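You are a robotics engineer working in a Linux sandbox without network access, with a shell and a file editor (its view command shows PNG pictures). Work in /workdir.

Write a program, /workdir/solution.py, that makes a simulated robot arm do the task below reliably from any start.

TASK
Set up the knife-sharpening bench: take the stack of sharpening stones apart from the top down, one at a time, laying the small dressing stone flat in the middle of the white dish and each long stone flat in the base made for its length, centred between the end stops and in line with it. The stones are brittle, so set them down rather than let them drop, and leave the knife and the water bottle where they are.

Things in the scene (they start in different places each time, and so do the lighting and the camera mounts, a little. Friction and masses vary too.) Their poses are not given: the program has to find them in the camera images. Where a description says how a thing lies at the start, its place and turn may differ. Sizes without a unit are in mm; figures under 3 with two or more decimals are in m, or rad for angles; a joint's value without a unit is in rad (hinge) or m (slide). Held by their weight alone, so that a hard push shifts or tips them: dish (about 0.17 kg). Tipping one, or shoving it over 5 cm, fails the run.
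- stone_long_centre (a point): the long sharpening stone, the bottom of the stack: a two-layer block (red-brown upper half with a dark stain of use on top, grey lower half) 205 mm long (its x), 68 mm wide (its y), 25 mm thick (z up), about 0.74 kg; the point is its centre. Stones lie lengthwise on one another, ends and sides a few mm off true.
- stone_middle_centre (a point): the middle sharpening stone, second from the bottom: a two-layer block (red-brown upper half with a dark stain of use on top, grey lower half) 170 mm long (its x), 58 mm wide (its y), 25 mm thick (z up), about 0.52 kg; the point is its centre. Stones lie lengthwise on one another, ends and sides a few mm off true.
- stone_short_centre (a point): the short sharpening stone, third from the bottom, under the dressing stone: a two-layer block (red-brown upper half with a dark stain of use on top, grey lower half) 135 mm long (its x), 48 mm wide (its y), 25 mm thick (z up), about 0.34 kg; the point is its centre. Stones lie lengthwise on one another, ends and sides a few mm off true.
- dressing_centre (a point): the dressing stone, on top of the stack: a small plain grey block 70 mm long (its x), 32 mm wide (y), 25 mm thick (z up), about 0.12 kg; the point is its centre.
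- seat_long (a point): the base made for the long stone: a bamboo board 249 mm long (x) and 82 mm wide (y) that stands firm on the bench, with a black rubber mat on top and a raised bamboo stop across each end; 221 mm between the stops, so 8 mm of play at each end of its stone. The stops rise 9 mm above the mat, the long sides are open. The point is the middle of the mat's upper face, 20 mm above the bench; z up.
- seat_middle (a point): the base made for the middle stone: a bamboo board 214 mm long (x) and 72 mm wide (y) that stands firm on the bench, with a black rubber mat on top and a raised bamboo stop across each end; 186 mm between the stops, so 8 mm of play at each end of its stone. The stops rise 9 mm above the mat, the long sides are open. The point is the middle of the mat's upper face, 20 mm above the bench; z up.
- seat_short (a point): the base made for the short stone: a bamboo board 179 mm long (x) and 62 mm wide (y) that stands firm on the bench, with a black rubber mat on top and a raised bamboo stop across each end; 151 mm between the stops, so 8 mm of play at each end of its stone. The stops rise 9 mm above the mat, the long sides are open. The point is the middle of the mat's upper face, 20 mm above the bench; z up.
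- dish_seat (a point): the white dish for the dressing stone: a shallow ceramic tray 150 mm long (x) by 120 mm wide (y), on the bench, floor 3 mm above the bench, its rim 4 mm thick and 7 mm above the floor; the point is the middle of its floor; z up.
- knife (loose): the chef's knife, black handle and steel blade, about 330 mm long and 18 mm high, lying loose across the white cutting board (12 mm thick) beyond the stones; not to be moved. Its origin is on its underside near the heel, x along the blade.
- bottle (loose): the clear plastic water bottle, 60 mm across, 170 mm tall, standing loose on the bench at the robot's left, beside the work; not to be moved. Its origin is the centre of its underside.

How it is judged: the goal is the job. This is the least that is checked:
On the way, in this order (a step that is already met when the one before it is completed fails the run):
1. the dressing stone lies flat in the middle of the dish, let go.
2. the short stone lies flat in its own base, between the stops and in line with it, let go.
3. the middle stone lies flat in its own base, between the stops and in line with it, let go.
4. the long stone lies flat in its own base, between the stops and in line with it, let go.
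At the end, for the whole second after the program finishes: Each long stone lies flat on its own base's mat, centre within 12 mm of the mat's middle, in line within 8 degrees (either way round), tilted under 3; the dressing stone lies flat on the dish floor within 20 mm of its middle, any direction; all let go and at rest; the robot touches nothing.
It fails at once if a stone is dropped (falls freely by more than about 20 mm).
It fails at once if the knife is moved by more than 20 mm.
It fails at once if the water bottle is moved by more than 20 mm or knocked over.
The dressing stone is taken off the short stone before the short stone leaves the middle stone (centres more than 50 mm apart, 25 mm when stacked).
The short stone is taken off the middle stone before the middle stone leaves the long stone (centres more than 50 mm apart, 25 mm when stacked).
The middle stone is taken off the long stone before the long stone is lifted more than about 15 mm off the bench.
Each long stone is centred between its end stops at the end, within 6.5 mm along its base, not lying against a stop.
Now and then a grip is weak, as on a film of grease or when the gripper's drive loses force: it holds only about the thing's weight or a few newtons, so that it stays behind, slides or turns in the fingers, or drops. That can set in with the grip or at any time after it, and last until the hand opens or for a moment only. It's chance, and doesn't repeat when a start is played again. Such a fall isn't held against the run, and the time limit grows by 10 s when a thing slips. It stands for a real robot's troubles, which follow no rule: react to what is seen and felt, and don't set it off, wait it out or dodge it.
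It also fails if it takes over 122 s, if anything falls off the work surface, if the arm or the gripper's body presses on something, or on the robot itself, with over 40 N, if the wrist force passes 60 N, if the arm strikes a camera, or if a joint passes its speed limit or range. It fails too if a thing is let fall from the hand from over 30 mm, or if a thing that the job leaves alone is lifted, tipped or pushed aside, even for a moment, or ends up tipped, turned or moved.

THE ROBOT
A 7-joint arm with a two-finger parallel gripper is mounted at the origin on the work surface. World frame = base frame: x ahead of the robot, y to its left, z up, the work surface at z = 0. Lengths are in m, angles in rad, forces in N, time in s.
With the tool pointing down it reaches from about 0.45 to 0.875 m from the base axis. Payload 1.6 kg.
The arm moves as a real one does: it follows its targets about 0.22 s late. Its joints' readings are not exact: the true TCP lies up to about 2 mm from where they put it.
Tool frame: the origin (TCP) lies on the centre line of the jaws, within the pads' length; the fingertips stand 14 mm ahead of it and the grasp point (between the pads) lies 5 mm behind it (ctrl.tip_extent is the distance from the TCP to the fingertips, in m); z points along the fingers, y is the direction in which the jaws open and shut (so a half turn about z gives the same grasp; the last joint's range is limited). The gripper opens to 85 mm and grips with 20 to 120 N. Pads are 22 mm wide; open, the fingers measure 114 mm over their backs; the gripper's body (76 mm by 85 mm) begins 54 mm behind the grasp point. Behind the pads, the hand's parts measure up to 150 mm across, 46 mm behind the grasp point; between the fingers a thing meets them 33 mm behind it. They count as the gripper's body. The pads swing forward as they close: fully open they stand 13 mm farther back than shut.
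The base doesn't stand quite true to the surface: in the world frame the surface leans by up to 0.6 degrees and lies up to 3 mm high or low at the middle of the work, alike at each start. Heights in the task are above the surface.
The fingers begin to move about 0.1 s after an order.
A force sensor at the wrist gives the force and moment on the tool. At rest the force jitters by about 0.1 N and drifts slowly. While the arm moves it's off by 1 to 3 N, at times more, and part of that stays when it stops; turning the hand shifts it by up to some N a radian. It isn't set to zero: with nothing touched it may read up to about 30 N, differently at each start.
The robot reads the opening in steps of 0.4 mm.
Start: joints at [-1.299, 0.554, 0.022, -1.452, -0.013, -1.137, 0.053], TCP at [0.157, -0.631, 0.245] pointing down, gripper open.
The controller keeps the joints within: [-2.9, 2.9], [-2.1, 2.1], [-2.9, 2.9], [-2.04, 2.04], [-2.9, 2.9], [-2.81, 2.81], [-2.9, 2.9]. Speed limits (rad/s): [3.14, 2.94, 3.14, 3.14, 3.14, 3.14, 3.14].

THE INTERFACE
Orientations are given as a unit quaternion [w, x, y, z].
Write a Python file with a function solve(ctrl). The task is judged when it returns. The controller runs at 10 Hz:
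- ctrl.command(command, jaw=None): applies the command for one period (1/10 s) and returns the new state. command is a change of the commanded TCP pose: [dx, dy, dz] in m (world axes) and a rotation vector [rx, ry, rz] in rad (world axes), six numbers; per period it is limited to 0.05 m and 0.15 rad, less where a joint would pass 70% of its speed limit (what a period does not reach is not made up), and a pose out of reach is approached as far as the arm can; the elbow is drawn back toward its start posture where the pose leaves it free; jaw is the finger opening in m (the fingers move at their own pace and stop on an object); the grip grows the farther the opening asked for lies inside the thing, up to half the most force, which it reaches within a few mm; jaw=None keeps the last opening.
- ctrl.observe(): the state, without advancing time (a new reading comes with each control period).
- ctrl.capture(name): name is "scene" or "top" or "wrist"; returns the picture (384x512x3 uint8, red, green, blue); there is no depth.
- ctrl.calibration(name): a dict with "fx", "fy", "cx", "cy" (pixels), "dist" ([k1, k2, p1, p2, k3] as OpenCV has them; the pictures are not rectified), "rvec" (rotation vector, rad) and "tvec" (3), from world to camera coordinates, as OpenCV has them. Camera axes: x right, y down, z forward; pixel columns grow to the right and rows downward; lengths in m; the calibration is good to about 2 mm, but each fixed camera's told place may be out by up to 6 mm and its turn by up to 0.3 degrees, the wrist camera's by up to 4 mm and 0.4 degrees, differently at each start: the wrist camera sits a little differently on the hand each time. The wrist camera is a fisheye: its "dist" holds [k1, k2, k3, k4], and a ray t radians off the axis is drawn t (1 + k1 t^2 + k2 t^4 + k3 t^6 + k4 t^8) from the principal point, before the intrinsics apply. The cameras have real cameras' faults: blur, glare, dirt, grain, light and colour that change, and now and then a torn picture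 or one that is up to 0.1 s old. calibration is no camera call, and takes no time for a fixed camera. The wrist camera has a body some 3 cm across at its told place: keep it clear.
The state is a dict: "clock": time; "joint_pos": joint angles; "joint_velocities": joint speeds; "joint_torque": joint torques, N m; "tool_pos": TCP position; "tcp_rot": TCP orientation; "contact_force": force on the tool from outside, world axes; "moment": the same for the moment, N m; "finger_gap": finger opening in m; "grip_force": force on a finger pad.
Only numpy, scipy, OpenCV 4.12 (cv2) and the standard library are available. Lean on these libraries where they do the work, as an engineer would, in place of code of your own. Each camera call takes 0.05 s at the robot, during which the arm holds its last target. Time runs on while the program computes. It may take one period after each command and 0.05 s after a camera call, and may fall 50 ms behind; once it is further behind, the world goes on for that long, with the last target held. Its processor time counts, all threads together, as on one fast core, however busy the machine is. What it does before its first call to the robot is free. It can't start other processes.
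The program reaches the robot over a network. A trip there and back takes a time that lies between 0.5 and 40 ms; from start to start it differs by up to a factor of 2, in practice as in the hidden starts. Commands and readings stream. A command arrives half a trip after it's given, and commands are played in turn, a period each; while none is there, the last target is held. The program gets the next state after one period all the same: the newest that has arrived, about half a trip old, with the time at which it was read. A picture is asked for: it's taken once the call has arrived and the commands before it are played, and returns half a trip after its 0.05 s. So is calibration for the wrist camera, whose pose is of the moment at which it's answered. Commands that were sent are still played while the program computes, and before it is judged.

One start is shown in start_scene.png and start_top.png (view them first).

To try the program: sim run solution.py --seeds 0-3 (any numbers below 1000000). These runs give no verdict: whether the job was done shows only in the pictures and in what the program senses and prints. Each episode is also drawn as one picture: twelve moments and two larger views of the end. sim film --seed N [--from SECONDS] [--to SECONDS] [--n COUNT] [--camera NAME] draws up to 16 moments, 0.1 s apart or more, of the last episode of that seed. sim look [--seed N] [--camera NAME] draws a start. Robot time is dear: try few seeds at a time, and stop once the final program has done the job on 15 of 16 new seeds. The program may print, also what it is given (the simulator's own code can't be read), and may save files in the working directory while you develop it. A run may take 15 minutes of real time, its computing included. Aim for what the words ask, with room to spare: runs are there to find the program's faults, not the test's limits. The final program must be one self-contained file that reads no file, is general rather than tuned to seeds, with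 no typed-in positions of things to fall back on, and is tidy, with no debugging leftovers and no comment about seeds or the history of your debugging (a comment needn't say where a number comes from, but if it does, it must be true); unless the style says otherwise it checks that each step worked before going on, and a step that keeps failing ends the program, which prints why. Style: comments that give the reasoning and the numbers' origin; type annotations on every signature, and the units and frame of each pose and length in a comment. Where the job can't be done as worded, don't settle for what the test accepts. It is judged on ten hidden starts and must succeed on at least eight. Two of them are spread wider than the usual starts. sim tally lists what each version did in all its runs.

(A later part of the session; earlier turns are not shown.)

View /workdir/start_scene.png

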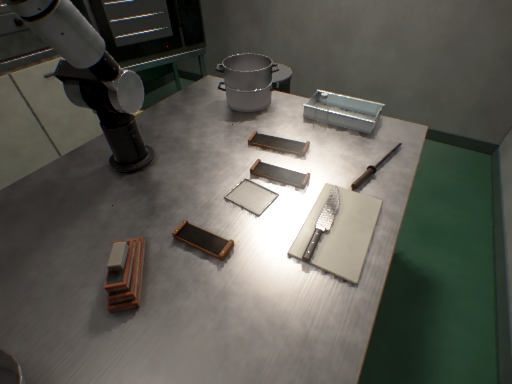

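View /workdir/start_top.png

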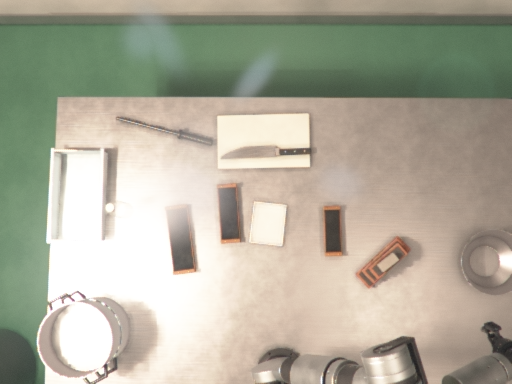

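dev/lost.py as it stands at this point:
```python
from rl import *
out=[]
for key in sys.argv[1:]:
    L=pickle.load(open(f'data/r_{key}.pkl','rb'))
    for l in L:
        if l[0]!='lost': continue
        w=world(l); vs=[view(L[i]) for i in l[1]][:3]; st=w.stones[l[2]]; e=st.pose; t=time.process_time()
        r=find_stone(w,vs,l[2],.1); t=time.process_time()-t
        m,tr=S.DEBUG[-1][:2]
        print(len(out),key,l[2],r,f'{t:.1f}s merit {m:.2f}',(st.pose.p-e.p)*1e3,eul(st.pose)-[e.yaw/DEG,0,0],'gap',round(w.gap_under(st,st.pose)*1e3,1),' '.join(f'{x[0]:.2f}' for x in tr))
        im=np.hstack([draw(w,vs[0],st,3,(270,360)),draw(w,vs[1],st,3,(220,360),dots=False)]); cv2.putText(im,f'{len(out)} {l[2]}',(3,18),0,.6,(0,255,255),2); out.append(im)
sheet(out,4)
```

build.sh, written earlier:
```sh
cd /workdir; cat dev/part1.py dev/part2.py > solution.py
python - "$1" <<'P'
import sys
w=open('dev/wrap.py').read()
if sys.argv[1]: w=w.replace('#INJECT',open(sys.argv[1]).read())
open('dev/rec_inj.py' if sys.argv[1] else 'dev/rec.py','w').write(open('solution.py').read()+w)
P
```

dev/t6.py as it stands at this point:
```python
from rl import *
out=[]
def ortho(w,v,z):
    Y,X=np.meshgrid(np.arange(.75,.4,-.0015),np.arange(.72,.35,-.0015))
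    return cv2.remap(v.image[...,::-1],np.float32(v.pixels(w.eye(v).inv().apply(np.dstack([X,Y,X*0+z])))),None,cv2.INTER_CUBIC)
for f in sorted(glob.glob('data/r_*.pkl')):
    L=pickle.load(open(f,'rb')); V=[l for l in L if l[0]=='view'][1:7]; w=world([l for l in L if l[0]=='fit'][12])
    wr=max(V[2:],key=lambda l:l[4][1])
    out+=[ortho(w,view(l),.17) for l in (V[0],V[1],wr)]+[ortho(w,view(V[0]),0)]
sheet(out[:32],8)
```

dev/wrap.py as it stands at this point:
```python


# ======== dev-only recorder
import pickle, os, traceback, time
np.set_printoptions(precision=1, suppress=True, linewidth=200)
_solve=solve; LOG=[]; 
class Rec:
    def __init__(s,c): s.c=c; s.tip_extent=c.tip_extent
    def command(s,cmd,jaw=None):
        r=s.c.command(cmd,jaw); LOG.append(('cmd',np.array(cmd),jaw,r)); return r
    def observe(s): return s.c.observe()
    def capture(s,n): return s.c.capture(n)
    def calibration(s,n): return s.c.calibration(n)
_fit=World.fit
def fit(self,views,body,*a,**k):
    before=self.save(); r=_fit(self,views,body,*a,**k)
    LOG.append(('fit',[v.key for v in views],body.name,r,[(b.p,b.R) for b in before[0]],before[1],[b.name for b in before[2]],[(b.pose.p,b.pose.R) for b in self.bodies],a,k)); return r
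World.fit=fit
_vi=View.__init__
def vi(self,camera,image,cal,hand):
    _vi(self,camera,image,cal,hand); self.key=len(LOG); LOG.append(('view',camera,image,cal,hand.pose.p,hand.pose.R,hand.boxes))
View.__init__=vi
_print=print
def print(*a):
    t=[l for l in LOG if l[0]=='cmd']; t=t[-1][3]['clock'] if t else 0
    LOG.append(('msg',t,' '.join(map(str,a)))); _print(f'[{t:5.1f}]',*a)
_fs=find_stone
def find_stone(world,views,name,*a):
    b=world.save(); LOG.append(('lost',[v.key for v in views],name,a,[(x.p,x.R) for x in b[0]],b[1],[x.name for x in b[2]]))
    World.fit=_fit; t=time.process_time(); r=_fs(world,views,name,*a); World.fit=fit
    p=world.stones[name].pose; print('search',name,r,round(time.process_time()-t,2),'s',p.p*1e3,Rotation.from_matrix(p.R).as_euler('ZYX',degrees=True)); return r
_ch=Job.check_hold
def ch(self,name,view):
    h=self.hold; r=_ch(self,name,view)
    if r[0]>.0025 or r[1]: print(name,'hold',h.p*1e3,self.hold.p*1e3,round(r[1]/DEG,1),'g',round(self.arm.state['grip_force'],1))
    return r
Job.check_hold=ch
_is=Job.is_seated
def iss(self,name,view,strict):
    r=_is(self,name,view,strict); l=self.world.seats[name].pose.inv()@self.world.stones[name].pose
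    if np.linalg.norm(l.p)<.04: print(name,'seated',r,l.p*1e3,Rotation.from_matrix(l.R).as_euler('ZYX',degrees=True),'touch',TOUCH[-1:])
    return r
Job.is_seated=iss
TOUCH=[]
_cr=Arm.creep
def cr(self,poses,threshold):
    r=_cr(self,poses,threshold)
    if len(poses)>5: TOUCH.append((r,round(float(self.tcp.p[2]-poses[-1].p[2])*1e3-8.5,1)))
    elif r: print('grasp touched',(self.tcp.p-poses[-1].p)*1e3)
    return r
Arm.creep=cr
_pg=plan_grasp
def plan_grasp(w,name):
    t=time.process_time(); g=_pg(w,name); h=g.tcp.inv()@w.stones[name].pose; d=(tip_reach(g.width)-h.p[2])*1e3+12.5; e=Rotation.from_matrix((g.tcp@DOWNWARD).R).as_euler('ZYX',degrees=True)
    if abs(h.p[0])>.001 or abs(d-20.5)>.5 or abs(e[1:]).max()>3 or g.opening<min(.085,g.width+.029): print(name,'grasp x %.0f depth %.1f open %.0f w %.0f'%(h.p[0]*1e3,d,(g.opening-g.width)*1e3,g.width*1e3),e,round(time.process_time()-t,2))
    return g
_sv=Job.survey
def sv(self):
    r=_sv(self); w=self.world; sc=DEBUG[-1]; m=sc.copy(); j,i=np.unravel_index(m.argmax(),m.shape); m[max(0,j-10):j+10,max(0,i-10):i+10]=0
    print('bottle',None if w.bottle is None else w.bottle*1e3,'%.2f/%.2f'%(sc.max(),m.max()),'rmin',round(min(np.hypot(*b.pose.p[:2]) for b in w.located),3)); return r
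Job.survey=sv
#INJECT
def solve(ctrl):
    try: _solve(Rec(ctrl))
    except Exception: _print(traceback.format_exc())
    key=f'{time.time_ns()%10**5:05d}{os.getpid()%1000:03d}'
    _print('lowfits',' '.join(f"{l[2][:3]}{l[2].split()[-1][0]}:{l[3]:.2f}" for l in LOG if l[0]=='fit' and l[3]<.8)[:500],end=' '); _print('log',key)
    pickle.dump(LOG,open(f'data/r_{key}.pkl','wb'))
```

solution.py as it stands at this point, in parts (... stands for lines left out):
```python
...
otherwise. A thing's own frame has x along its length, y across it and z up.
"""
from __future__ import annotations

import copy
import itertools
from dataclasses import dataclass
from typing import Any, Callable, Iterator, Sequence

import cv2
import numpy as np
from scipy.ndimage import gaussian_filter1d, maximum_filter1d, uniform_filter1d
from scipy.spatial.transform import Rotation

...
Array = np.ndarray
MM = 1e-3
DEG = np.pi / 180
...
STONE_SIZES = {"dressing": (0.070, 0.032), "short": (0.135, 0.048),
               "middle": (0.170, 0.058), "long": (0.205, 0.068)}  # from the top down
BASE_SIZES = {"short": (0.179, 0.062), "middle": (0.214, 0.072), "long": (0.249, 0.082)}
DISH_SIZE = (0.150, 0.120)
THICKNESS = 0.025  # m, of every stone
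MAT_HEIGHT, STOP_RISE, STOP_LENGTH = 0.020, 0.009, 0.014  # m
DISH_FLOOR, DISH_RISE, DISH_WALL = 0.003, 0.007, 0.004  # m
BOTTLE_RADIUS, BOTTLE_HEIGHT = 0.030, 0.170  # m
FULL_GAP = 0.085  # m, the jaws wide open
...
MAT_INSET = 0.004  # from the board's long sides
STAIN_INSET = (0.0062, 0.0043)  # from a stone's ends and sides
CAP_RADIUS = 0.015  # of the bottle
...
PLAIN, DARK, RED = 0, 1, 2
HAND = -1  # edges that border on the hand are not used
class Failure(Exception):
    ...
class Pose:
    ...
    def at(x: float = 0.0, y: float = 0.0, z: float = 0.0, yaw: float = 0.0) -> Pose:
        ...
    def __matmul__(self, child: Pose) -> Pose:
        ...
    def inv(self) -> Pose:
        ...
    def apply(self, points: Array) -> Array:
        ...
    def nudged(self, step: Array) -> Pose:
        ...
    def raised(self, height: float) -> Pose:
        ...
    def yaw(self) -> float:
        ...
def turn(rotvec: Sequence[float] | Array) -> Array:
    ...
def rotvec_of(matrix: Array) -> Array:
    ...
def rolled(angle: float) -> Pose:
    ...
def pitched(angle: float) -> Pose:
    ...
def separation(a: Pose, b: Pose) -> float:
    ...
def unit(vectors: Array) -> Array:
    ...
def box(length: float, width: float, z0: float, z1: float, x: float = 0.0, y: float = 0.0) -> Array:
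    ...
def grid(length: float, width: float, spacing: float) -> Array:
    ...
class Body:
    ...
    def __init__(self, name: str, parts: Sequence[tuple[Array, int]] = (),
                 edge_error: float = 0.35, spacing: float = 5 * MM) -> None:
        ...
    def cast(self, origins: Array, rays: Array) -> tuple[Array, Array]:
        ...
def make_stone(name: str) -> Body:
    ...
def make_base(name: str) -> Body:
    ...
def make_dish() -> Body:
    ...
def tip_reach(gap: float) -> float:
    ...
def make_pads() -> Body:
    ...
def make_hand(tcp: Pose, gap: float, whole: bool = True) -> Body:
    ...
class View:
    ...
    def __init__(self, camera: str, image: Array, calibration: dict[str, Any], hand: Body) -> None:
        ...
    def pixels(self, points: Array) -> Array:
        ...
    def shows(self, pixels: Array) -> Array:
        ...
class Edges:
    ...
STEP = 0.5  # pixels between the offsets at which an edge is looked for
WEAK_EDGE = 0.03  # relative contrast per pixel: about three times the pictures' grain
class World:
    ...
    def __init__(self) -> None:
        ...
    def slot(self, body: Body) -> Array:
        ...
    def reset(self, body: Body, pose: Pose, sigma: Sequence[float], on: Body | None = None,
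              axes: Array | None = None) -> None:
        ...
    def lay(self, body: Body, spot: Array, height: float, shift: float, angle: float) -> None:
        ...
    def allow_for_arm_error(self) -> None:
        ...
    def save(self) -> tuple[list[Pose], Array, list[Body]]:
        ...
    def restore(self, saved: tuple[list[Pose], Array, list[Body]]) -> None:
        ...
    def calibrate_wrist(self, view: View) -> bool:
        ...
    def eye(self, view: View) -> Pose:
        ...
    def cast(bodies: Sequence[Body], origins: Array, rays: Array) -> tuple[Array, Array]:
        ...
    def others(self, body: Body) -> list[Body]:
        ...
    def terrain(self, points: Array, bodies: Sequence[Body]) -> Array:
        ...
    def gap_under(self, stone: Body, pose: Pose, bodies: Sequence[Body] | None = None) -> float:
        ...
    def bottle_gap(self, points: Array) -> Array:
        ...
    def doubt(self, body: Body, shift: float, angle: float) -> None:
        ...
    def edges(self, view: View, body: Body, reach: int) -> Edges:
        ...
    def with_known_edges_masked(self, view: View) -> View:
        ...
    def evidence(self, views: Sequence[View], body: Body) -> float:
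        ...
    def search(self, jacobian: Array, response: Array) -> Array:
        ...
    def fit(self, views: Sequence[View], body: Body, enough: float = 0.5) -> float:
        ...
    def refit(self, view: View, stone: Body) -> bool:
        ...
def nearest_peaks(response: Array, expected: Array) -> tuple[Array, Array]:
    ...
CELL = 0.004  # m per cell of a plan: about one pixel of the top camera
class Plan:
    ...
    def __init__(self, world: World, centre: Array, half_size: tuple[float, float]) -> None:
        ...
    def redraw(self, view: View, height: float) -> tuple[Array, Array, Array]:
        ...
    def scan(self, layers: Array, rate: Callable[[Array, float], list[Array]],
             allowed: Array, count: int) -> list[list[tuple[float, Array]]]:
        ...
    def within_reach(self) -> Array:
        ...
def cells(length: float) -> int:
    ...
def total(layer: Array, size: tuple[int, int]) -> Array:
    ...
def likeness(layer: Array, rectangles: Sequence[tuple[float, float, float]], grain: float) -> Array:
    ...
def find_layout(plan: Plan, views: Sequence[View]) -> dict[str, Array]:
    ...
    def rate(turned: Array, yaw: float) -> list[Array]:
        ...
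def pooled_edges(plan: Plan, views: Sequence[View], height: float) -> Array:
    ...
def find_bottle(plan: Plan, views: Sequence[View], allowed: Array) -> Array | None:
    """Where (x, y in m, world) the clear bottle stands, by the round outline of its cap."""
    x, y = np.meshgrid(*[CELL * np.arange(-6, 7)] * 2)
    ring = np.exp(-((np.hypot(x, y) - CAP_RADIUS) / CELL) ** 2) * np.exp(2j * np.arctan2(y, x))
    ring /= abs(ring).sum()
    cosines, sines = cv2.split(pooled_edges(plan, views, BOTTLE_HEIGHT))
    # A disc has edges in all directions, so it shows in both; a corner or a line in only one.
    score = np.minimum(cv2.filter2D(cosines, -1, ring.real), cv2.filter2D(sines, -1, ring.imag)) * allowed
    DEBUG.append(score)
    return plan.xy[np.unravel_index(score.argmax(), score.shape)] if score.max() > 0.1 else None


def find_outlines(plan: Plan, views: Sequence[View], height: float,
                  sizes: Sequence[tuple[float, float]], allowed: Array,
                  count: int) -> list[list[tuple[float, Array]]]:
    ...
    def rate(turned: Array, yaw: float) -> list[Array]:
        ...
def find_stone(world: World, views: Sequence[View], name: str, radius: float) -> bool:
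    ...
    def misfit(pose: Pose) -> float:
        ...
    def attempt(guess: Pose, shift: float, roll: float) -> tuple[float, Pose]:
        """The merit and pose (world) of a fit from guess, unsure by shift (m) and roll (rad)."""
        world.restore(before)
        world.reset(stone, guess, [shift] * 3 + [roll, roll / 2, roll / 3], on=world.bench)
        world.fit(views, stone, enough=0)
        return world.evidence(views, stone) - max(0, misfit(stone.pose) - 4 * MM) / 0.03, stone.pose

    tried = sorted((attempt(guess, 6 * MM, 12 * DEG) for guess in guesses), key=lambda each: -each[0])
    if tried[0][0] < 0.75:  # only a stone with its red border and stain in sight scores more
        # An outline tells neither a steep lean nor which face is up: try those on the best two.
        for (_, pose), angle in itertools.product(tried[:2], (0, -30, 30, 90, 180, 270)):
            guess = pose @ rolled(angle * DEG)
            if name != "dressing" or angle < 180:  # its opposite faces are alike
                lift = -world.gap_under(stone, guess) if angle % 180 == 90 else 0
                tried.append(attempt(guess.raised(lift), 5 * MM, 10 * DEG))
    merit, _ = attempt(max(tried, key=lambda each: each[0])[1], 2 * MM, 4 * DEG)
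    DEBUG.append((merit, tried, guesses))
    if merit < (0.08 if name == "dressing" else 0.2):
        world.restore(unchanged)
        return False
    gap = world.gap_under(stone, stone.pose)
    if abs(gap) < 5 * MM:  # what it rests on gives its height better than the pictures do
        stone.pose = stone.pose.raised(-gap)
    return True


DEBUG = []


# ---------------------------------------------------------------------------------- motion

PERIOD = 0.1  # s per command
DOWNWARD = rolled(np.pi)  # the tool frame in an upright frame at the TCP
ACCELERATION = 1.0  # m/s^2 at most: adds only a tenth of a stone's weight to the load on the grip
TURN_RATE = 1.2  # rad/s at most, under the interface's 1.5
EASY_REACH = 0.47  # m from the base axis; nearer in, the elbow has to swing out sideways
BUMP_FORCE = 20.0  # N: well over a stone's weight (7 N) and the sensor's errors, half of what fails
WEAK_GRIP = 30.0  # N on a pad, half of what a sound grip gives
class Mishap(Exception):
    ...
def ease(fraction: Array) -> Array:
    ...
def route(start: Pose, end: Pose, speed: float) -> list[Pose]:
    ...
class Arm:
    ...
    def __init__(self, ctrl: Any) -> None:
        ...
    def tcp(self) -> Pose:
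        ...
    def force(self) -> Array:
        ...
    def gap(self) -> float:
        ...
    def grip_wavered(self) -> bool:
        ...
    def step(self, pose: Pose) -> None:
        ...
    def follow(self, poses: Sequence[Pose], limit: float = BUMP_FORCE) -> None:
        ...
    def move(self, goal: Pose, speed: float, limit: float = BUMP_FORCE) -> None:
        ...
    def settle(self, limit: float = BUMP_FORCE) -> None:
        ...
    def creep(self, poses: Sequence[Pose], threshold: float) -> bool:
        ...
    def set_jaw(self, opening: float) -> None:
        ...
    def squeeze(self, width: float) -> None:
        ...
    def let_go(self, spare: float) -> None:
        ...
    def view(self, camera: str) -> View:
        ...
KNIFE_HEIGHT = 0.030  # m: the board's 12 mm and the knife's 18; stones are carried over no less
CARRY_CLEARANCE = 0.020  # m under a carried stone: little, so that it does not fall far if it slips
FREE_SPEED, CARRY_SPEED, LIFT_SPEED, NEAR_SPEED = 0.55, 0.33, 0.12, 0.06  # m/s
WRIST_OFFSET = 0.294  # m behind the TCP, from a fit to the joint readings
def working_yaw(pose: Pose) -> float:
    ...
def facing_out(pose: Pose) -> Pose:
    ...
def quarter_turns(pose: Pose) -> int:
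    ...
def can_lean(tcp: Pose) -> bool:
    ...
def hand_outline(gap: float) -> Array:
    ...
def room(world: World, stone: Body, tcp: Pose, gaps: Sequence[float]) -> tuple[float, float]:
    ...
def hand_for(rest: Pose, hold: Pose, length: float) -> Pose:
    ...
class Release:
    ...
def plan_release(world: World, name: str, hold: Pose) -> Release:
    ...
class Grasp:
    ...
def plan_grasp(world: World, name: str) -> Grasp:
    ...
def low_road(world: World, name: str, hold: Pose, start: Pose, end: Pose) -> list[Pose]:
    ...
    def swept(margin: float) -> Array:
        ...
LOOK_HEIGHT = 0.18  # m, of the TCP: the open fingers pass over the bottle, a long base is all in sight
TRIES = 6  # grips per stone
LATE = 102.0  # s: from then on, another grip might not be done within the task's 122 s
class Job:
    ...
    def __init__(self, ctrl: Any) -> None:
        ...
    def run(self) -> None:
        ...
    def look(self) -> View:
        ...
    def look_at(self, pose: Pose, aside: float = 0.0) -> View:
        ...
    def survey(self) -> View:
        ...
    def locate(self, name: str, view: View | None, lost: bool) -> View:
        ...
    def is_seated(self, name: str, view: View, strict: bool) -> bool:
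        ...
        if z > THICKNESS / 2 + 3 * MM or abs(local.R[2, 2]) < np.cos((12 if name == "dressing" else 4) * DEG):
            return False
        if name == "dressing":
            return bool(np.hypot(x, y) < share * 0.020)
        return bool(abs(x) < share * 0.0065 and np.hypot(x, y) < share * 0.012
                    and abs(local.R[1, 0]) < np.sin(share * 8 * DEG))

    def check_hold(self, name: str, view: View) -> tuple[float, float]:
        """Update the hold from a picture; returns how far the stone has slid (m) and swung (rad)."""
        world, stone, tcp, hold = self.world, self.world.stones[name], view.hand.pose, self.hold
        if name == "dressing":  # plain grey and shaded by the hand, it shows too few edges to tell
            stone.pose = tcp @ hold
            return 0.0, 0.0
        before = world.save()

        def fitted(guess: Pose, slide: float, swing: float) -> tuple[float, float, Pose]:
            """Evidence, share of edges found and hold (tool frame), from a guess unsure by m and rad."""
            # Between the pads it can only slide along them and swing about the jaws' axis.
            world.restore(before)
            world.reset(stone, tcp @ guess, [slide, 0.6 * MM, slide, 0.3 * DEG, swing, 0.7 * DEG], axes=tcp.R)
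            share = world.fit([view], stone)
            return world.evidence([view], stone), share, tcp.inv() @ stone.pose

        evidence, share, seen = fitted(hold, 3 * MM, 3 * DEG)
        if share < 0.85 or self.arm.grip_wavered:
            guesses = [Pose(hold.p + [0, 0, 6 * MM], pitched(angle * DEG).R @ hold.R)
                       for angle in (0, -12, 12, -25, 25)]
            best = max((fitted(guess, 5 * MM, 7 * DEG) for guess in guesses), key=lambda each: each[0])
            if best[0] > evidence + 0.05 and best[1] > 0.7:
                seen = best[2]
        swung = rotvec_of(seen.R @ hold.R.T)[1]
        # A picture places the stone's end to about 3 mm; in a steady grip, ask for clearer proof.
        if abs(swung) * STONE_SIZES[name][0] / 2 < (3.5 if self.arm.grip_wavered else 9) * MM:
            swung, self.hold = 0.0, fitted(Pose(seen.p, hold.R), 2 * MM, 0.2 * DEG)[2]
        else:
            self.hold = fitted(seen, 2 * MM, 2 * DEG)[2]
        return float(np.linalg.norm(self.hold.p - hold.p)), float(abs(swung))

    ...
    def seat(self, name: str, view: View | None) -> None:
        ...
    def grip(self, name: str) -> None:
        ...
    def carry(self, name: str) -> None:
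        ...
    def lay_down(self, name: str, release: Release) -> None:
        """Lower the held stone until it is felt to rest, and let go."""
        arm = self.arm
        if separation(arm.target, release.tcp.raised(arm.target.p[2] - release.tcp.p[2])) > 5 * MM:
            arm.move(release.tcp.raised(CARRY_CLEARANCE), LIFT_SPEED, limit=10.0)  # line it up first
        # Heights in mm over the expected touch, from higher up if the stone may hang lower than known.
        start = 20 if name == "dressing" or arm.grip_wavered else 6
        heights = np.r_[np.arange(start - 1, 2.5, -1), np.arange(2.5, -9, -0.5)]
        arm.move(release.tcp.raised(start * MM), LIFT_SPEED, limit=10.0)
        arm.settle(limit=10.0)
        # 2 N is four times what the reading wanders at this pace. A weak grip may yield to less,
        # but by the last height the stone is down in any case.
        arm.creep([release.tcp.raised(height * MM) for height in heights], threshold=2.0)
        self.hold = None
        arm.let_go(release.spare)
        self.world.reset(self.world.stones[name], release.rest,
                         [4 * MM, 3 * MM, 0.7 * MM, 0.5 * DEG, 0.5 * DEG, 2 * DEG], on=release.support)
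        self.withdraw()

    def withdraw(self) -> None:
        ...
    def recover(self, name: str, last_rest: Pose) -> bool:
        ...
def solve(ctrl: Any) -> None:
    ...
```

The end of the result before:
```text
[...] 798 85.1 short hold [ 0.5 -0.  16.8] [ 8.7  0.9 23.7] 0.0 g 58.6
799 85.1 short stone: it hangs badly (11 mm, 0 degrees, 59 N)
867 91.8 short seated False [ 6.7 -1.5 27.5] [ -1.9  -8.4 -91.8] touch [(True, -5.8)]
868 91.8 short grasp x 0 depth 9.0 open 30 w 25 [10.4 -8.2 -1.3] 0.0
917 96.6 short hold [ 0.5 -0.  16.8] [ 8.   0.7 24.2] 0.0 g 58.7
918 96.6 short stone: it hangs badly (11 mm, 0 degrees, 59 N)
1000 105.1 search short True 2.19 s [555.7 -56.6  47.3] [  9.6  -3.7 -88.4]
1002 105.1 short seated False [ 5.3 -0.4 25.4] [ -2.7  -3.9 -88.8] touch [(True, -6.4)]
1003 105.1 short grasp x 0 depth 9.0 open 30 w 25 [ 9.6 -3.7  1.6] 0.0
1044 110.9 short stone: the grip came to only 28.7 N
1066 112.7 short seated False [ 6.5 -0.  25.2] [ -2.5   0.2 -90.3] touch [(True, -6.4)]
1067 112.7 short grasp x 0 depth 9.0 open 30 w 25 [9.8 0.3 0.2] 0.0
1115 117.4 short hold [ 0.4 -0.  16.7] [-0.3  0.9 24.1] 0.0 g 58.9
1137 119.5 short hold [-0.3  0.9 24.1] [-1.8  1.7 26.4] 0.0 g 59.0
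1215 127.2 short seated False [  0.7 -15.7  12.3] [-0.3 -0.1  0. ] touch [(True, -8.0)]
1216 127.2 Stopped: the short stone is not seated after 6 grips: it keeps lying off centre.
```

```bash
cd /workdir && export OMP_NUM_THREADS=1; sh dev/build.sh; python dev/lost.py 28828942
```

View /workdir/m.png

```text
0 28828942 dressing True 1.1s merit 0.24 [ 31.8 -92.4 -20.6] [21.3 -0.2  1.6] gap -0.0 0.24 0.10 0.02 -0.22 -0.28 -0.48 -0.82 0.24 0.03 0.23 0.19 0.06 0.10 0.04 0.24
1 28828942 short False 2.2s merit 0.04 [0. 0. 0.] [0. 0. 0.] gap -0.0 -0.63 -0.76 -1.08 -1.08 -1.44 -0.57 -0.76 -0.76 -0.79 -0.45 -0.10 -0.71 -0.61 -1.05 0.03 -0.87 -0.71
2 28828942 short True 2.1s merit 0.29 [ 8.1  0.4 14.7] [ -0.5  -5.3 -91.8] gap 0.0 -0.67 -0.70 -0.96 -0.97 -1.36 -0.71 -0.57 -0.22 -0.52 -0.40 0.26 -0.69 -0.61 -0.90 0.01 -0.58 -0.94
3 28828942 short True 2.3s merit 0.80 [-1.9  0.3 -2. ] [ -0.8  -3.7 -89.6] gap 0.0 0.69 -0.08 -0.62 -0.63 -0.69 -0.74 -1.26 0.69 0.44 0.34 -0.69 0.06 -0.21 -0.04 -0.01 0.01 -0.38 0.79 -0.70
```

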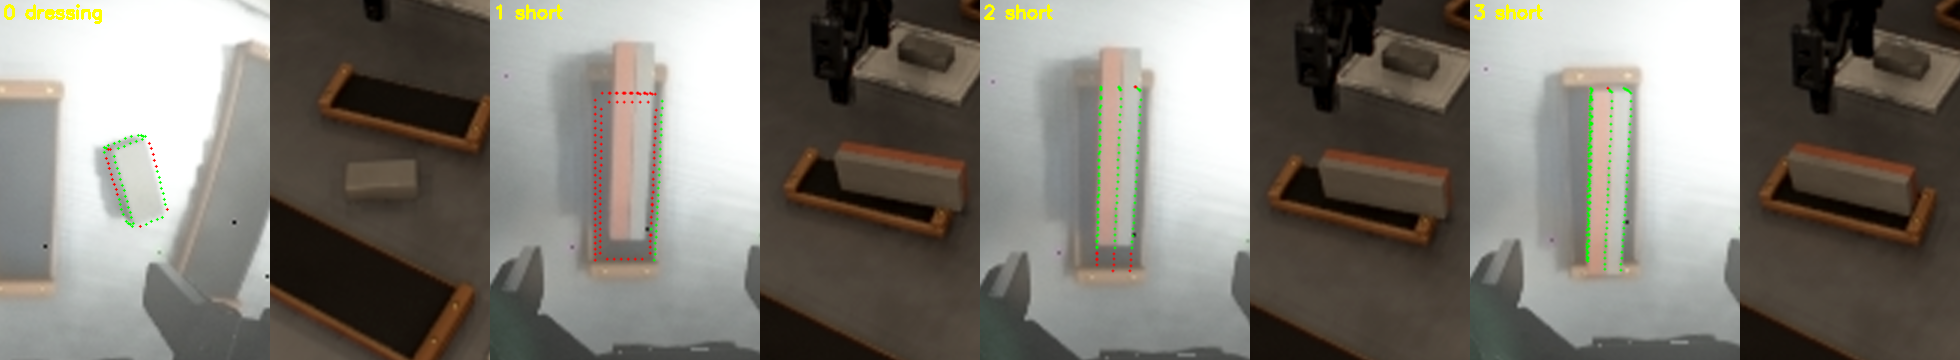

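```bash
cd /workdir && export OMP_NUM_THREADS=1; python - <<'P'
import re
s=open('dev/part1.py').read()
old="""                tried.append(attempt(guess.raised(lift), 5 * MM, 10 * DEG))
"""
new=old+"""        # Its long edges fit wherever it is along them; only its short ends tell.
        best = max(tried, key=lambda each: each[0])[1]
        tried += [attempt(best @ Pose.at(x=share * length), 5 * MM, 6 * DEG)
                  for share in (-0.24, -0.12, 0.12, 0.24)]
"""
assert old in s
open('dev/part1.py','w').write(s.replace(old,new))
P
cp solution.py /tmp/old_solution.py
K=$(python - <<'P'
import pickle,glob
print(' '.join(f[7:-4] for f in sorted(glob.glob('data/r_*.pkl')) if any(l[0]=='lost' for l in pickle.load(open(f,'rb')))))
P
); echo $K; python dev/lost.py $K | cut -c1-110 > /tmp/a.txt; sh dev/build.sh;  python dev/lost.py $K | cut -c1-110 > /tmp/b.txt; paste -d'\n' /tmp/a.txt /tmp/b.txt
```

View /workdir/m.png

```text
08040769 19328285 20205334 28828942 32674295 37703338 73576291 80978287 83182336 90898335
0 08040769 dressing True 1.0s merit 0.16 [ 0.7 -1.9 80.9] [ 1.2 -0.9 -5.7] gap 0.0 0.16 -0.00 -0.01 -0.06 -0.0
0 08040769 dressing True 1.1s merit 0.17 [ 1.2 -2.2 81.6] [ 1.2 -1.2 -8.3] gap 0.0 0.16 -0.00 -0.01 -0.06 -0.0
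1 08040769 short True 1.2s merit 0.86 [4.4 4.4 8.1] [ 1.9  0.4 -7.4] gap -0.0 0.89 0.85 -0.44 -0.66 -0.97 -1.1
1 08040769 short True 1.0s merit 0.86 [4.4 4.4 8.1] [ 1.9  0.4 -7.4] gap -0.0 0.89 0.85 -0.44 -0.66 -0.97 -1.1
2 08040769 middle False 2.6s merit -0.13 [0. 0. 0.] [-0.  0.  0.] gap -20.4 -0.03 -0.37 -0.63 -1.03 -1.18 -1.2
2 08040769 middle False 3.0s merit -0.13 [0. 0. 0.] [-0.  0.  0.] gap -20.4 -0.03 -0.37 -0.63 -1.03 -1.18 -1.2
3 08040769 long True 1.3s merit 1.00 [-0.2 -0.9  5.2] [ 0.3  0.4 -3.7] gap -0.0 1.01 1.00 -0.09 -0.35 -0.41 -0
3 08040769 long True 1.3s merit 1.00 [-0.2 -0.9  5.2] [ 0.3  0.4 -3.7] gap -0.0 1.01 1.00 -0.09 -0.35 -0.41 -0
4 19328285 middle True 1.3s merit 1.11 [ -3.8 -40.8 -10.4] [11.  -1.2 21.6] gap 0.0 1.14 1.12 1.10 -0.20 -0.61
4 19328285 middle True 1.3s merit 1.11 [ -3.8 -40.8 -10.4] [11.  -1.2 21.6] gap 0.0 1.14 1.12 1.10 -0.20 -0.61
5 19328285 long True 1.6s merit 0.87 [-2.6 19.9 -8. ] [ -0.5  -1.8 -17.6] gap 0.0 0.87 0.17 0.06 -0.03 -0.07 -
5 19328285 long True 1.6s merit 0.87 [-2.6 19.9 -8. ] [ -0.5  -1.8 -17.6] gap 0.0 0.87 0.17 0.06 -0.03 -0.07 -
6 20205334 dressing True 0.9s merit 0.36 [-1.3 -7.5 -0.6] [-8.  -0.8  0.3] gap -0.0 0.36 0.27 0.23 0.22 0.18 -
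6 20205334 dressing True 1.1s merit 0.37 [-2.  -8.1 -0.4] [-8.2 -0.3 -1.8] gap -0.0 0.36 0.27 0.23 0.22 0.18 -
7 20205334 short True 2.4s merit 0.53 [-41.6  29.3  -2.2] [ 17.9   0.2 178.3] gap -0.0 -0.10 -0.14 -0.19 -0.22
7 20205334 short True 2.7s merit 0.53 [-41.6  29.3  -2. ] [ 17.9   0.2 178.3] gap -0.0 -0.10 -0.14 -0.19 -0.22
8 20205334 middle True 1.4s merit 1.08 [ -9.3 -19.3  12.8] [ 4.1 -8.7 -5.7] gap -0.0 1.09 1.08 -0.34 -0.53 -0.
8 20205334 middle True 1.3s merit 1.08 [ -9.3 -19.3  12.8] [ 4.1 -8.7 -5.7] gap -0.0 1.09 1.08 -0.34 -0.53 -0.
9 20205334 long True 1.5s merit 1.15 [  4.8 -50.4   9.3] [-15.2   0.5  18.2] gap 0.0 1.16 1.14 -0.50 -0.53 -0.
9 20205334 long True 1.5s merit 1.15 [  4.8 -50.4   9.3] [-15.2   0.5  18.2] gap 0.0 1.16 1.14 -0.50 -0.53 -0.
10 28828942 dressing True 1.0s merit 0.24 [ 31.8 -92.4 -20.6] [21.3 -0.2  1.6] gap -0.0 0.24 0.10 0.02 -0.22 -
10 28828942 dressing True 1.1s merit 0.24 [ 31.8 -92.3 -20.4] [21.5 -0.4  2.4] gap -0.0 0.24 0.10 0.02 -0.22 -
11 28828942 short False 2.2s merit 0.04 [0. 0. 0.] [0. 0. 0.] gap -0.0 -0.63 -0.76 -1.08 -1.08 -1.44 -0.57 -0.
11 28828942 short False 2.7s merit 0.05 [0. 0. 0.] [0. 0. 0.] gap -0.0 -0.63 -0.76 -1.08 -1.08 -1.44 -0.57 -0.
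12 28828942 short True 2.1s merit 0.29 [ 8.1  0.4 14.7] [ -0.5  -5.3 -91.8] gap 0.0 -0.67 -0.70 -0.96 -0.97 -1
12 28828942 short True 2.6s merit 0.61 [34.1  7.  13.9] [ -0.8  -4.8 -88.3] gap 0.0 -0.67 -0.70 -0.96 -0.97 -1
13 28828942 short True 2.4s merit 0.80 [-1.9  0.3 -2. ] [ -0.8  -3.7 -89.6] gap 0.0 0.69 -0.08 -0.62 -0.63 -0.
13 28828942 short True 2.7s merit 0.80 [-1.9  0.3 -2. ] [ -0.8  -3.7 -89.7] gap 0.0 0.69 -0.08 -0.62 -0.63 -0.
14 32674295 short True 1.1s merit 0.93 [  6.5 -13.3   0.7] [ 0.8 -0.1 -0.6] gap 0.0 0.93 0.93 0.93 0.45 -0.11 
14 32674295 short True 1.2s merit 0.93 [  6.5 -13.3   0.7] [ 0.8 -0.1 -0.6] gap 0.0 0.93 0.93 0.93 0.45 -0.11 
15 32674295 short True 1.2s merit 1.32 [21.4 -2.1  0.1] [-12.3   0.1  -0.6] gap -0.0 1.32 1.32 1.32 -0.30 -0.3
15 32674295 short True 1.1s merit 1.32 [21.4 -2.1  0.1] [-12.3   0.1  -0.6] gap -0.0 1.32 1.32 1.32 -0.30 -0.3
16 32674295 long True 1.6s merit 0.76 [  4.8 -22.4   0.4] [ 0.1 -0.1 -0.3] gap 0.0 0.78 0.76 0.76 -0.46 -0.51 
16 32674295 long True 1.6s merit 0.76 [  4.8 -22.4   0.4] [ 0.1 -0.1 -0.3] gap 0.0 0.78 0.76 0.76 -0.46 -0.51 
17 37703338 dressing True 1.0s merit 0.12 [ 0.9  1.1 73.7] [ 0.3  1.  -1.5] gap 0.0 0.14 0.07 0.05 0.00 -0.00 
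17 37703338 dressing True 1.2s merit 0.12 [ 0.9  1.1 73.7] [ 0.3  1.  -1.6] gap 0.0 0.14 0.07 0.05 0.00 -0.00 
18 37703338 dressing True 1.0s merit 0.19 [-5.1 33.6 -0.7] [55.3 -1.9 -0.3] gap -0.0 0.19 0.17 -0.27 -0.31 -0.
18 37703338 dressing True 1.2s merit 0.21 [-5.7 33.7 -0.4] [55.3 -2.   1.3] gap -0.0 0.19 0.17 -0.27 -0.31 -0.
19 37703338 short True 1.2s merit 0.81 [-17.1 -10.9  -1.9] [-3.7  0.1  1.9] gap 0.0 0.80 0.80 -0.51 -0.71 -0.7
19 37703338 short True 1.2s merit 0.81 [-17.1 -10.9  -1.9] [-3.7  0.1  1.9] gap 0.0 0.80 0.80 -0.51 -0.71 -0.7
20 37703338 middle True 1.2s merit 0.88 [  5.4 -13.7   2. ] [ 0.8  0.1 -3.7] gap -0.0 0.88 0.85 -0.40 -0.41 -0
20 37703338 middle True 1.3s merit 0.88 [  5.4 -13.7   2. ] [ 0.8  0.1 -3.7] gap -0.0 0.88 0.85 -0.40 -0.41 -0
21 37703338 long True 1.7s merit 0.77 [20.2 16.   5.5] [ -0.7  -0.3 -10.3] gap 0.0 0.77 0.77 0.30 -0.29 -1.10 
21 37703338 long True 1.5s merit 0.77 [20.2 16.   5.5] [ -0.7  -0.3 -10.3] gap 0.0 0.77 0.77 0.30 -0.29 -1.10 
22 73576291 short True 1.2s merit 0.78 [  3.8 -13.5   2.5] [-2.6  0.2 -6.1] gap 0.0 0.80 0.75 0.02 0.00 0.00 -
22 73576291 short True 1.2s merit 0.78 [  3.8 -13.5   2.5] [-2.6  0.2 -6.1] gap 0.0 0.80 0.75 0.02 0.00 0.00 -
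23 73576291 short True 2.4s merit 0.25 [  4.4 -43.7  -6.7] [ 3.4  0.5 89. ] gap -20.1 0.14 0.05 -0.05 -0.27 -0
23 73576291 short True 2.9s merit 0.25 [  4.4 -43.7  -6.7] [ 3.4  0.5 89. ] gap -20.1 0.14 0.05 -0.05 -0.27 -0
24 73576291 short True 2.4s merit 0.64 [ -2.8 -49.  -10. ] [ 1.1  0.6 33.7] gap -0.0 0.23 0.20 0.16 0.07 0.00 
24 73576291 short True 2.9s merit 0.65 [ -2.7 -49.1 -10. ] [ 1.1  0.6 33.7] gap -0.0 0.23 0.20 0.16 0.07 0.00 
25 80978287 middle True 1.3s merit 1.11 [ -4.4 -11.4 -11.2] [0.1 9.5 4.3] gap 0.0 1.12 1.08 1.07 1.07 -0.57 -0
25 80978287 middle True 1.4s merit 1.11 [ -4.4 -11.4 -11.2] [0.1 9.5 4.3] gap 0.0 1.12 1.08 1.07 1.07 -0.57 -0
26 80978287 long True 1.7s merit 1.03 [ -0.9 -20.8  -6.3] [-2.   7.6  1.9] gap 0.0 1.03 1.03 1.03 -0.95 -1.17 
26 80978287 long True 1.5s merit 1.03 [ -0.9 -20.8  -6.3] [-2.   7.6  1.9] gap 0.0 1.03 1.03 1.03 -0.95 -1.17 
27 83182336 dressing True 1.0s merit 0.39 [10.3 41.9  1.9] [20.9  0.7 -0. ] gap 0.0 0.37 0.21 -0.08 -0.15 -0.2
27 83182336 dressing True 1.2s merit 0.39 [10.3 41.9  2.1] [20.9  0.9 -0.1] gap 0.0 0.37 0.21 -0.08 -0.15 -0.2
28 83182336 short True 1.2s merit 0.98 [ -2.1 -15.2  12.5] [-2.7 13.8  0.7] gap 0.0 0.98 0.98 0.98 -0.18 -0.71
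28 83182336 short True 1.2s merit 0.98 [ -2.1 -15.2  12.5] [-2.7 13.8  0.7] gap 0.0 0.98 0.98 0.98 -0.18 -0.71
29 83182336 middle True 1.4s merit 0.92 [28.1 19.3  4. ] [ 4.1  0.7 -9.4] gap -44.7 0.92 0.43 -0.09 -0.16 -0.5
29 83182336 middle True 1.4s merit 0.92 [28.1 19.3  4. ] [ 4.1  0.7 -9.4] gap -44.7 0.92 0.43 -0.09 -0.16 -0.5
30 83182336 long True 1.3s merit 0.86 [6.9 5.7 0.9] [ 3.9 -0.1  0.1] gap -0.0 0.85 0.85 -0.30 -0.42 -0.44 -0.8
30 83182336 long True 1.3s merit 0.86 [6.9 5.7 0.9] [ 3.9 -0.1  0.1] gap -0.0 0.85 0.85 -0.30 -0.42 -0.44 -0.8
31 90898335 dressing True 0.9s merit 0.29 [24.2 -1.1  5.7] [0.4 0.5 3.7] gap 0.0 0.30 0.29 0.14 -0.32 -0.33 -0
31 90898335 dressing True 1.1s merit 0.29 [24.2 -1.1  5.8] [0.5 0.6 3.8] gap 0.0 0.30 0.29 0.14 -0.32 -0.33 -0
32 90898335 short True 1.1s merit 1.60 [-0.3 44.2 -1. ] [10.6 -0.1 -0.2] gap -0.0 1.60 -0.41 -0.62 -0.68 -0.70
32 90898335 short True 1.0s merit 1.60 [-0.3 44.2 -1. ] [10.6 -0.1 -0.2] gap -0.0 1.60 -0.41 -0.62 -0.68 -0.70
33 90898335 middle True 1.3s merit 1.01 [ -6.2 -12.9  14. ] [ -0.4  -3.9 -20.3] gap 0.0 1.00 1.00 1.00 0.74 -0
33 90898335 middle True 1.3s merit 1.01 [ -6.2 -12.9  14. ] [ -0.4  -3.9 -20.3] gap 0.0 1.00 1.00 1.00 0.74 -0
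34 90898335 long True 1.5s merit 1.16 [19.5 29.6  9.6] [  4.    2.2 -15. ] gap 0.0 1.16 1.16 0.08 -0.01 -0.84 
34 90898335 long True 1.6s merit 1.16 [19.5 29.6  9.6] [  4.    2.2 -15. ] gap 0.0 1.16 1.16 0.08 -0.01 -0.84
```

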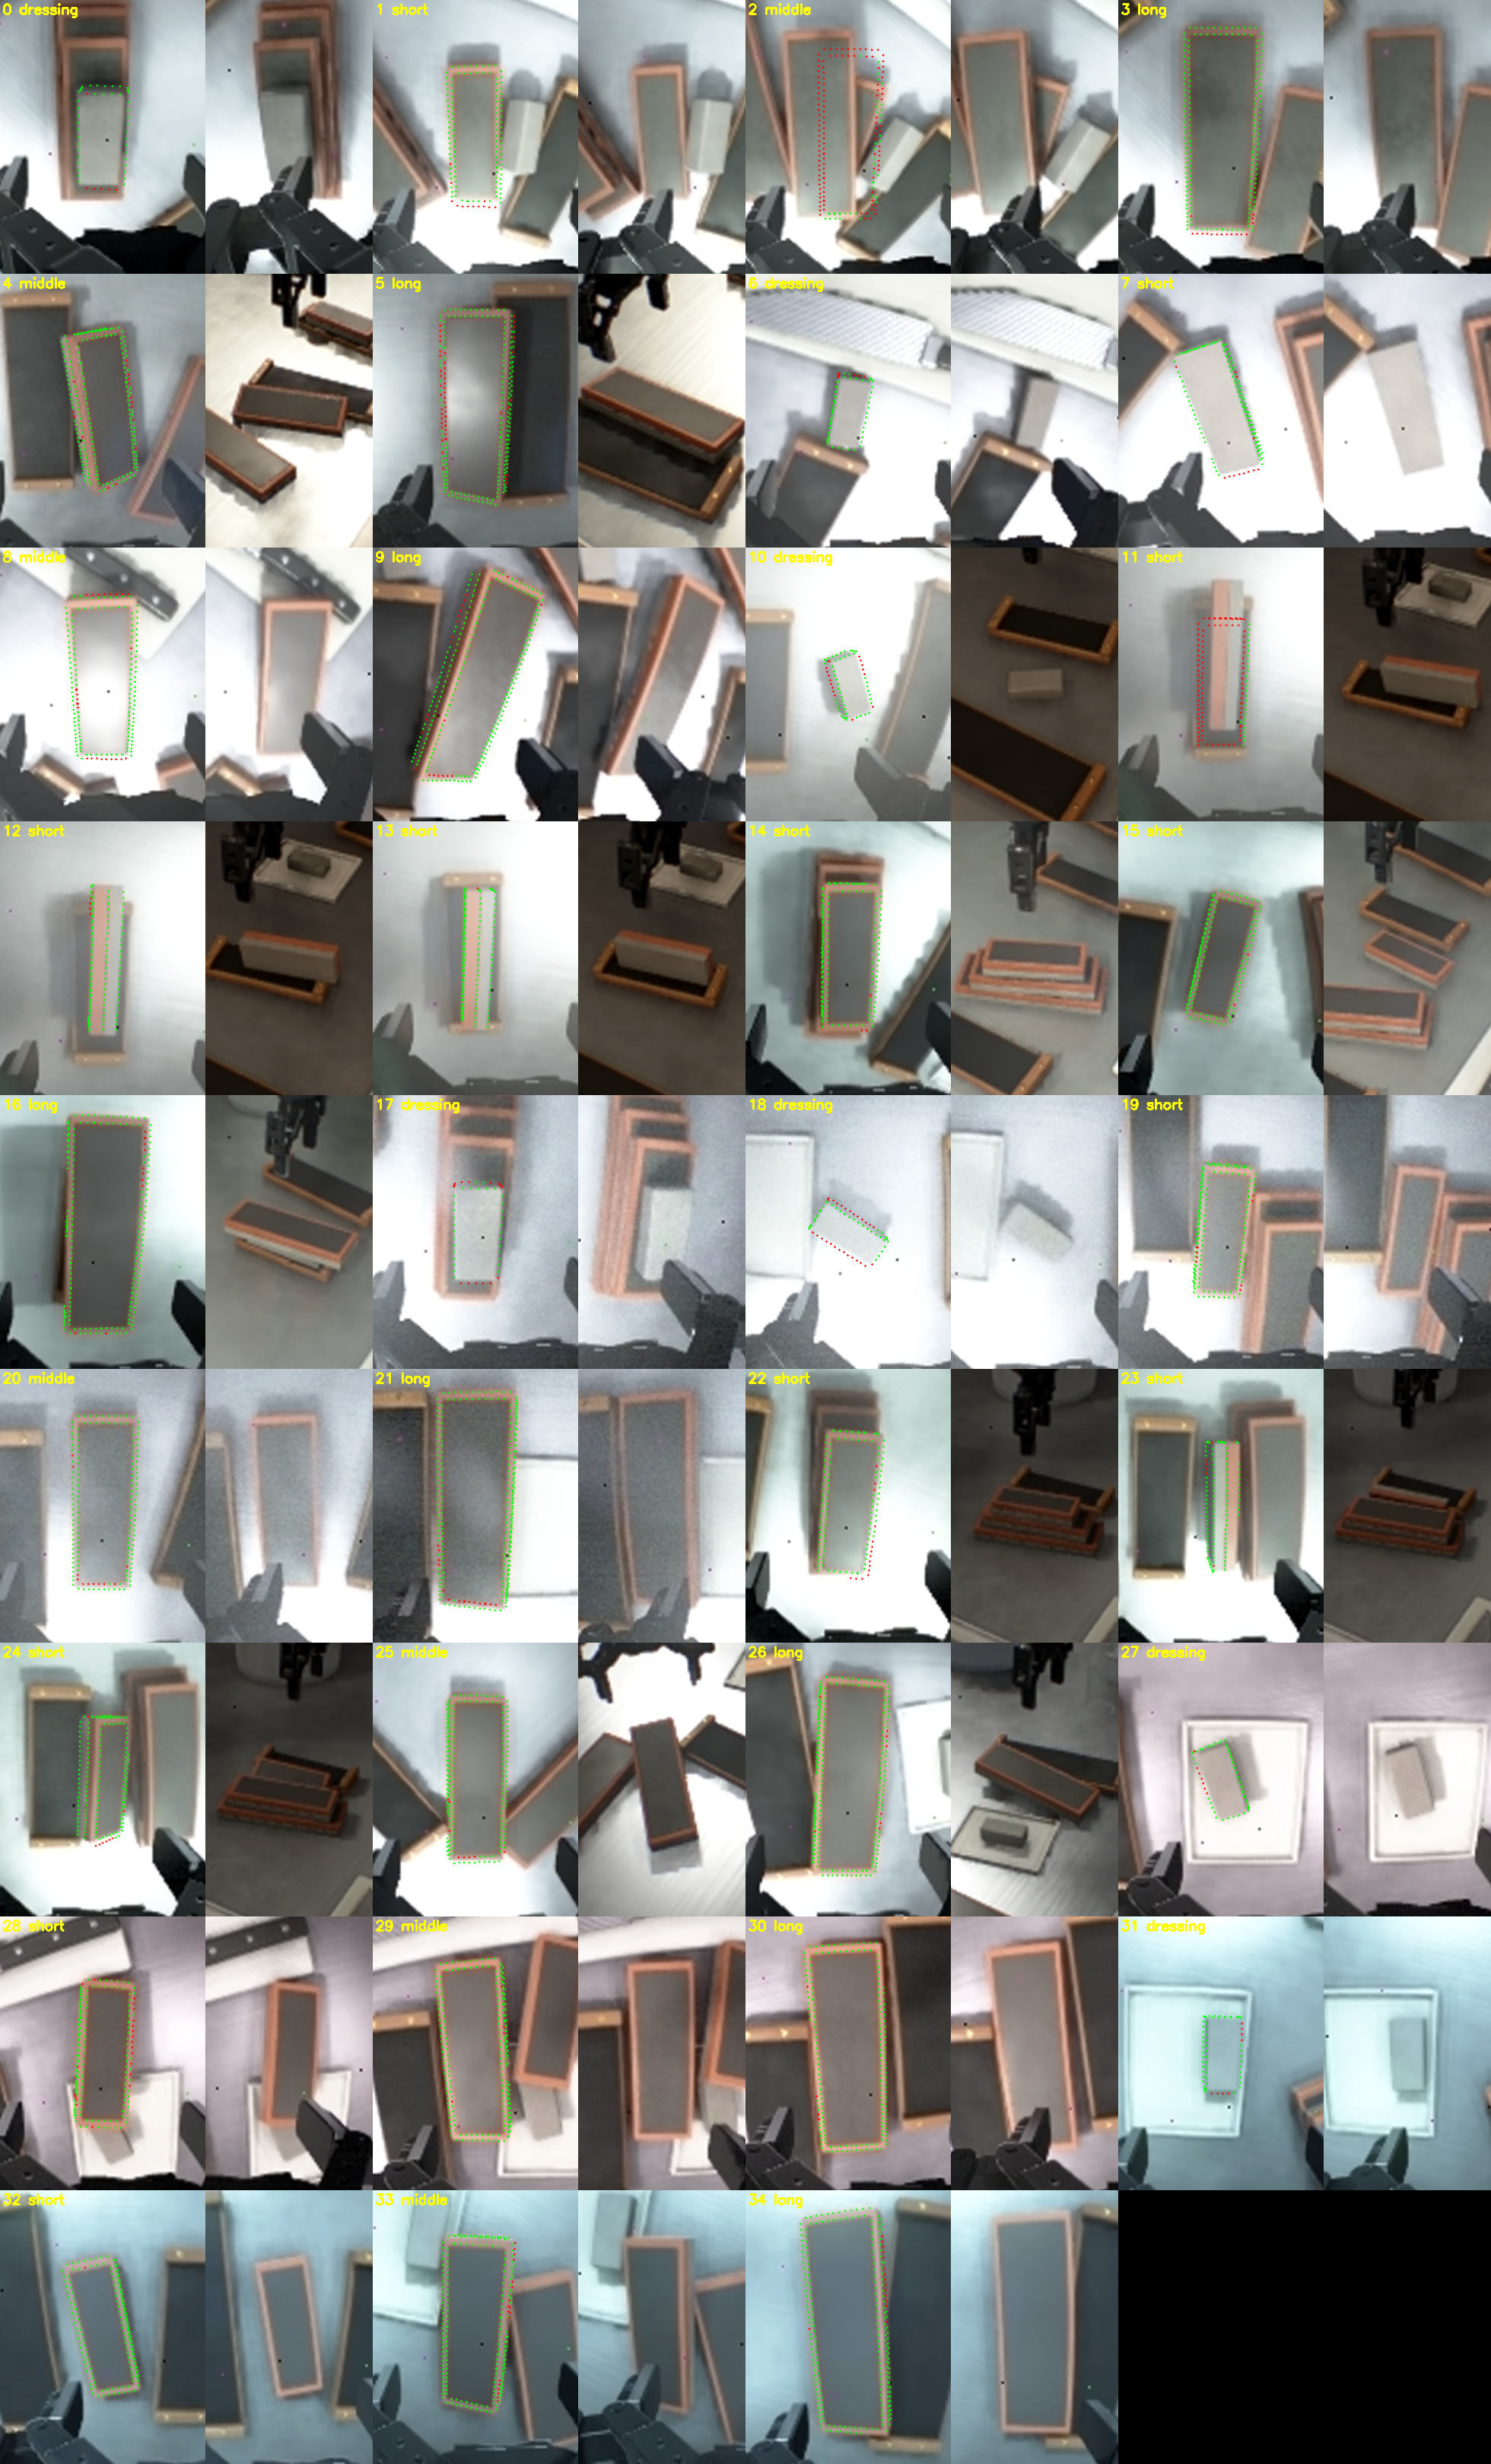

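```bash
cd /workdir && python - <<'P'
s=open('dev/part1.py').read()
s=s.replace("    DEBUG.append(score)\n","").replace("    DEBUG.append((merit, tried, guesses))\n","")
s=s.replace("\n\nDEBUG = []\n","").replace("\n\nDEBUG = []","")
s=s.replace("Any, Callable, Iterator, Sequence","Any, Callable, Sequence")
open('dev/part1.py','w').write(s)
s=open('dev/part2.py').read()
old='''        if name == "dressing":  # plain grey and shaded by the hand, it shows too few edges to tell
'''
new='''        if not self.shows_in_hand(name):
'''
assert old in s; s=s.replace(old,new)
old='''    def check_hold(self'''
new='''    def shows_in_hand(self, name: str) -> bool:
        """Whether pictures tell how the held stone hangs: they need its red border and stain in sight."""
        return name != "dressing" and bool((DOWNWARD @ self.hold).R[2, 2] > 0.5)

    def check_hold(self'''
assert old in s; s=s.replace(old,new)
old='''start = 20 if name == "dressing" or arm.grip_wavered else 6'''
new='''start = 6 if self.shows_in_hand(name) and not arm.grip_wavered else 20'''
assert old in s; s=s.replace(old,new)
open('dev/part2.py','w').write(s)
w=open('dev/wrap.py').read()
i=w.index("    r=_sv(self)"); j=w.index("Job.survey=sv")
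w=w[:i]+"""    r=_sv(self); w=self.world
    print('bottle',None if w.bottle is None else w.bottle*1e3,'rmin',round(min(np.hypot(*b.pose.p[:2]) for b in w.located),3)); return r
"""+w[j:]
open('dev/wrap.py','w').write(w)
P
sh dev/build.sh; grep -n DEBUG solution.py; python -m pyflakes solution.py 2>&1 | head; awk 'length>110{print FILENAME":"FNR": "length": "$0}' dev/part1.py dev/part2.py; awk 'length>100' solution.py | wc -l; wc solution.py; sed -n '/^def find_stone/,/^PERIOD/p' solution.py | tail -20
```

```text
dev/part1.py:548: 124:                 normal = (rows.T * weight) @ rows - (pooled.T / (np.bincount(ids, weight) + body.edge_error ** -2)) @ pooled
dev/part1.py:620: 113:         weight = cv2.remap(view.novel, np.float32(pixels), None, cv2.INTER_LINEAR) * (clear & view.shows(pixels))
dev/part1.py:637: 119:             maps = np.array([cv2.warpAffine(each, warp, (columns, rows), flags=cv2.WARP_INVERSE_MAP | cv2.INTER_LINEAR)
dev/part1.py:730: 111:         doubled = sum(each ** 2 for each in slopes) / (sum(abs(each) ** 2 for each in slopes) + WEAK_EDGE ** 2)
dev/part2.py:316: 113:         short = np.maximum(np.array([2, 2, 6, 6]) - np.array([below, below_there, beside, beside_there]) / MM, 0)
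dev/part2.py:628: 119:                 self.lay_down(name, Release(hand_for(rest, self.hold, STONE_SIZES[name][0]), 0.012, rest, world.bench))
68
 1470 10349 77754 solution.py
            if name != "dressing" or angle < 180:  # its opposite faces are alike
                lift = -world.gap_under(stone, guess) if angle % 180 == 90 else 0
                tried.append(attempt(guess.raised(lift), 5 * MM, 10 * DEG))
        # Its long edges fit wherever it is along them; only its short ends tell.
        best = max(tried, key=lambda each: each[0])[1]
        tried += [attempt(best @ Pose.at(x=share * length), 5 * MM, 6 * DEG)
                  for share in (-0.24, -0.12, 0.12, 0.24)]
    merit, _ = attempt(max(tried, key=lambda each: each[0])[1], 2 * MM, 4 * DEG)
    if merit < (0.08 if name == "dressing" else 0.2):
        world.restore(unchanged)
        return False
    gap = world.gap_under(stone, stone.pose)
    if abs(gap) < 5 * MM:  # what it rests on gives its height better than the pictures do
        stone.pose = stone.pose.raised(-gap)
    return True


# ---------------------------------------------------------------------------------- motion

PERIOD = 0.1  # s per command
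```

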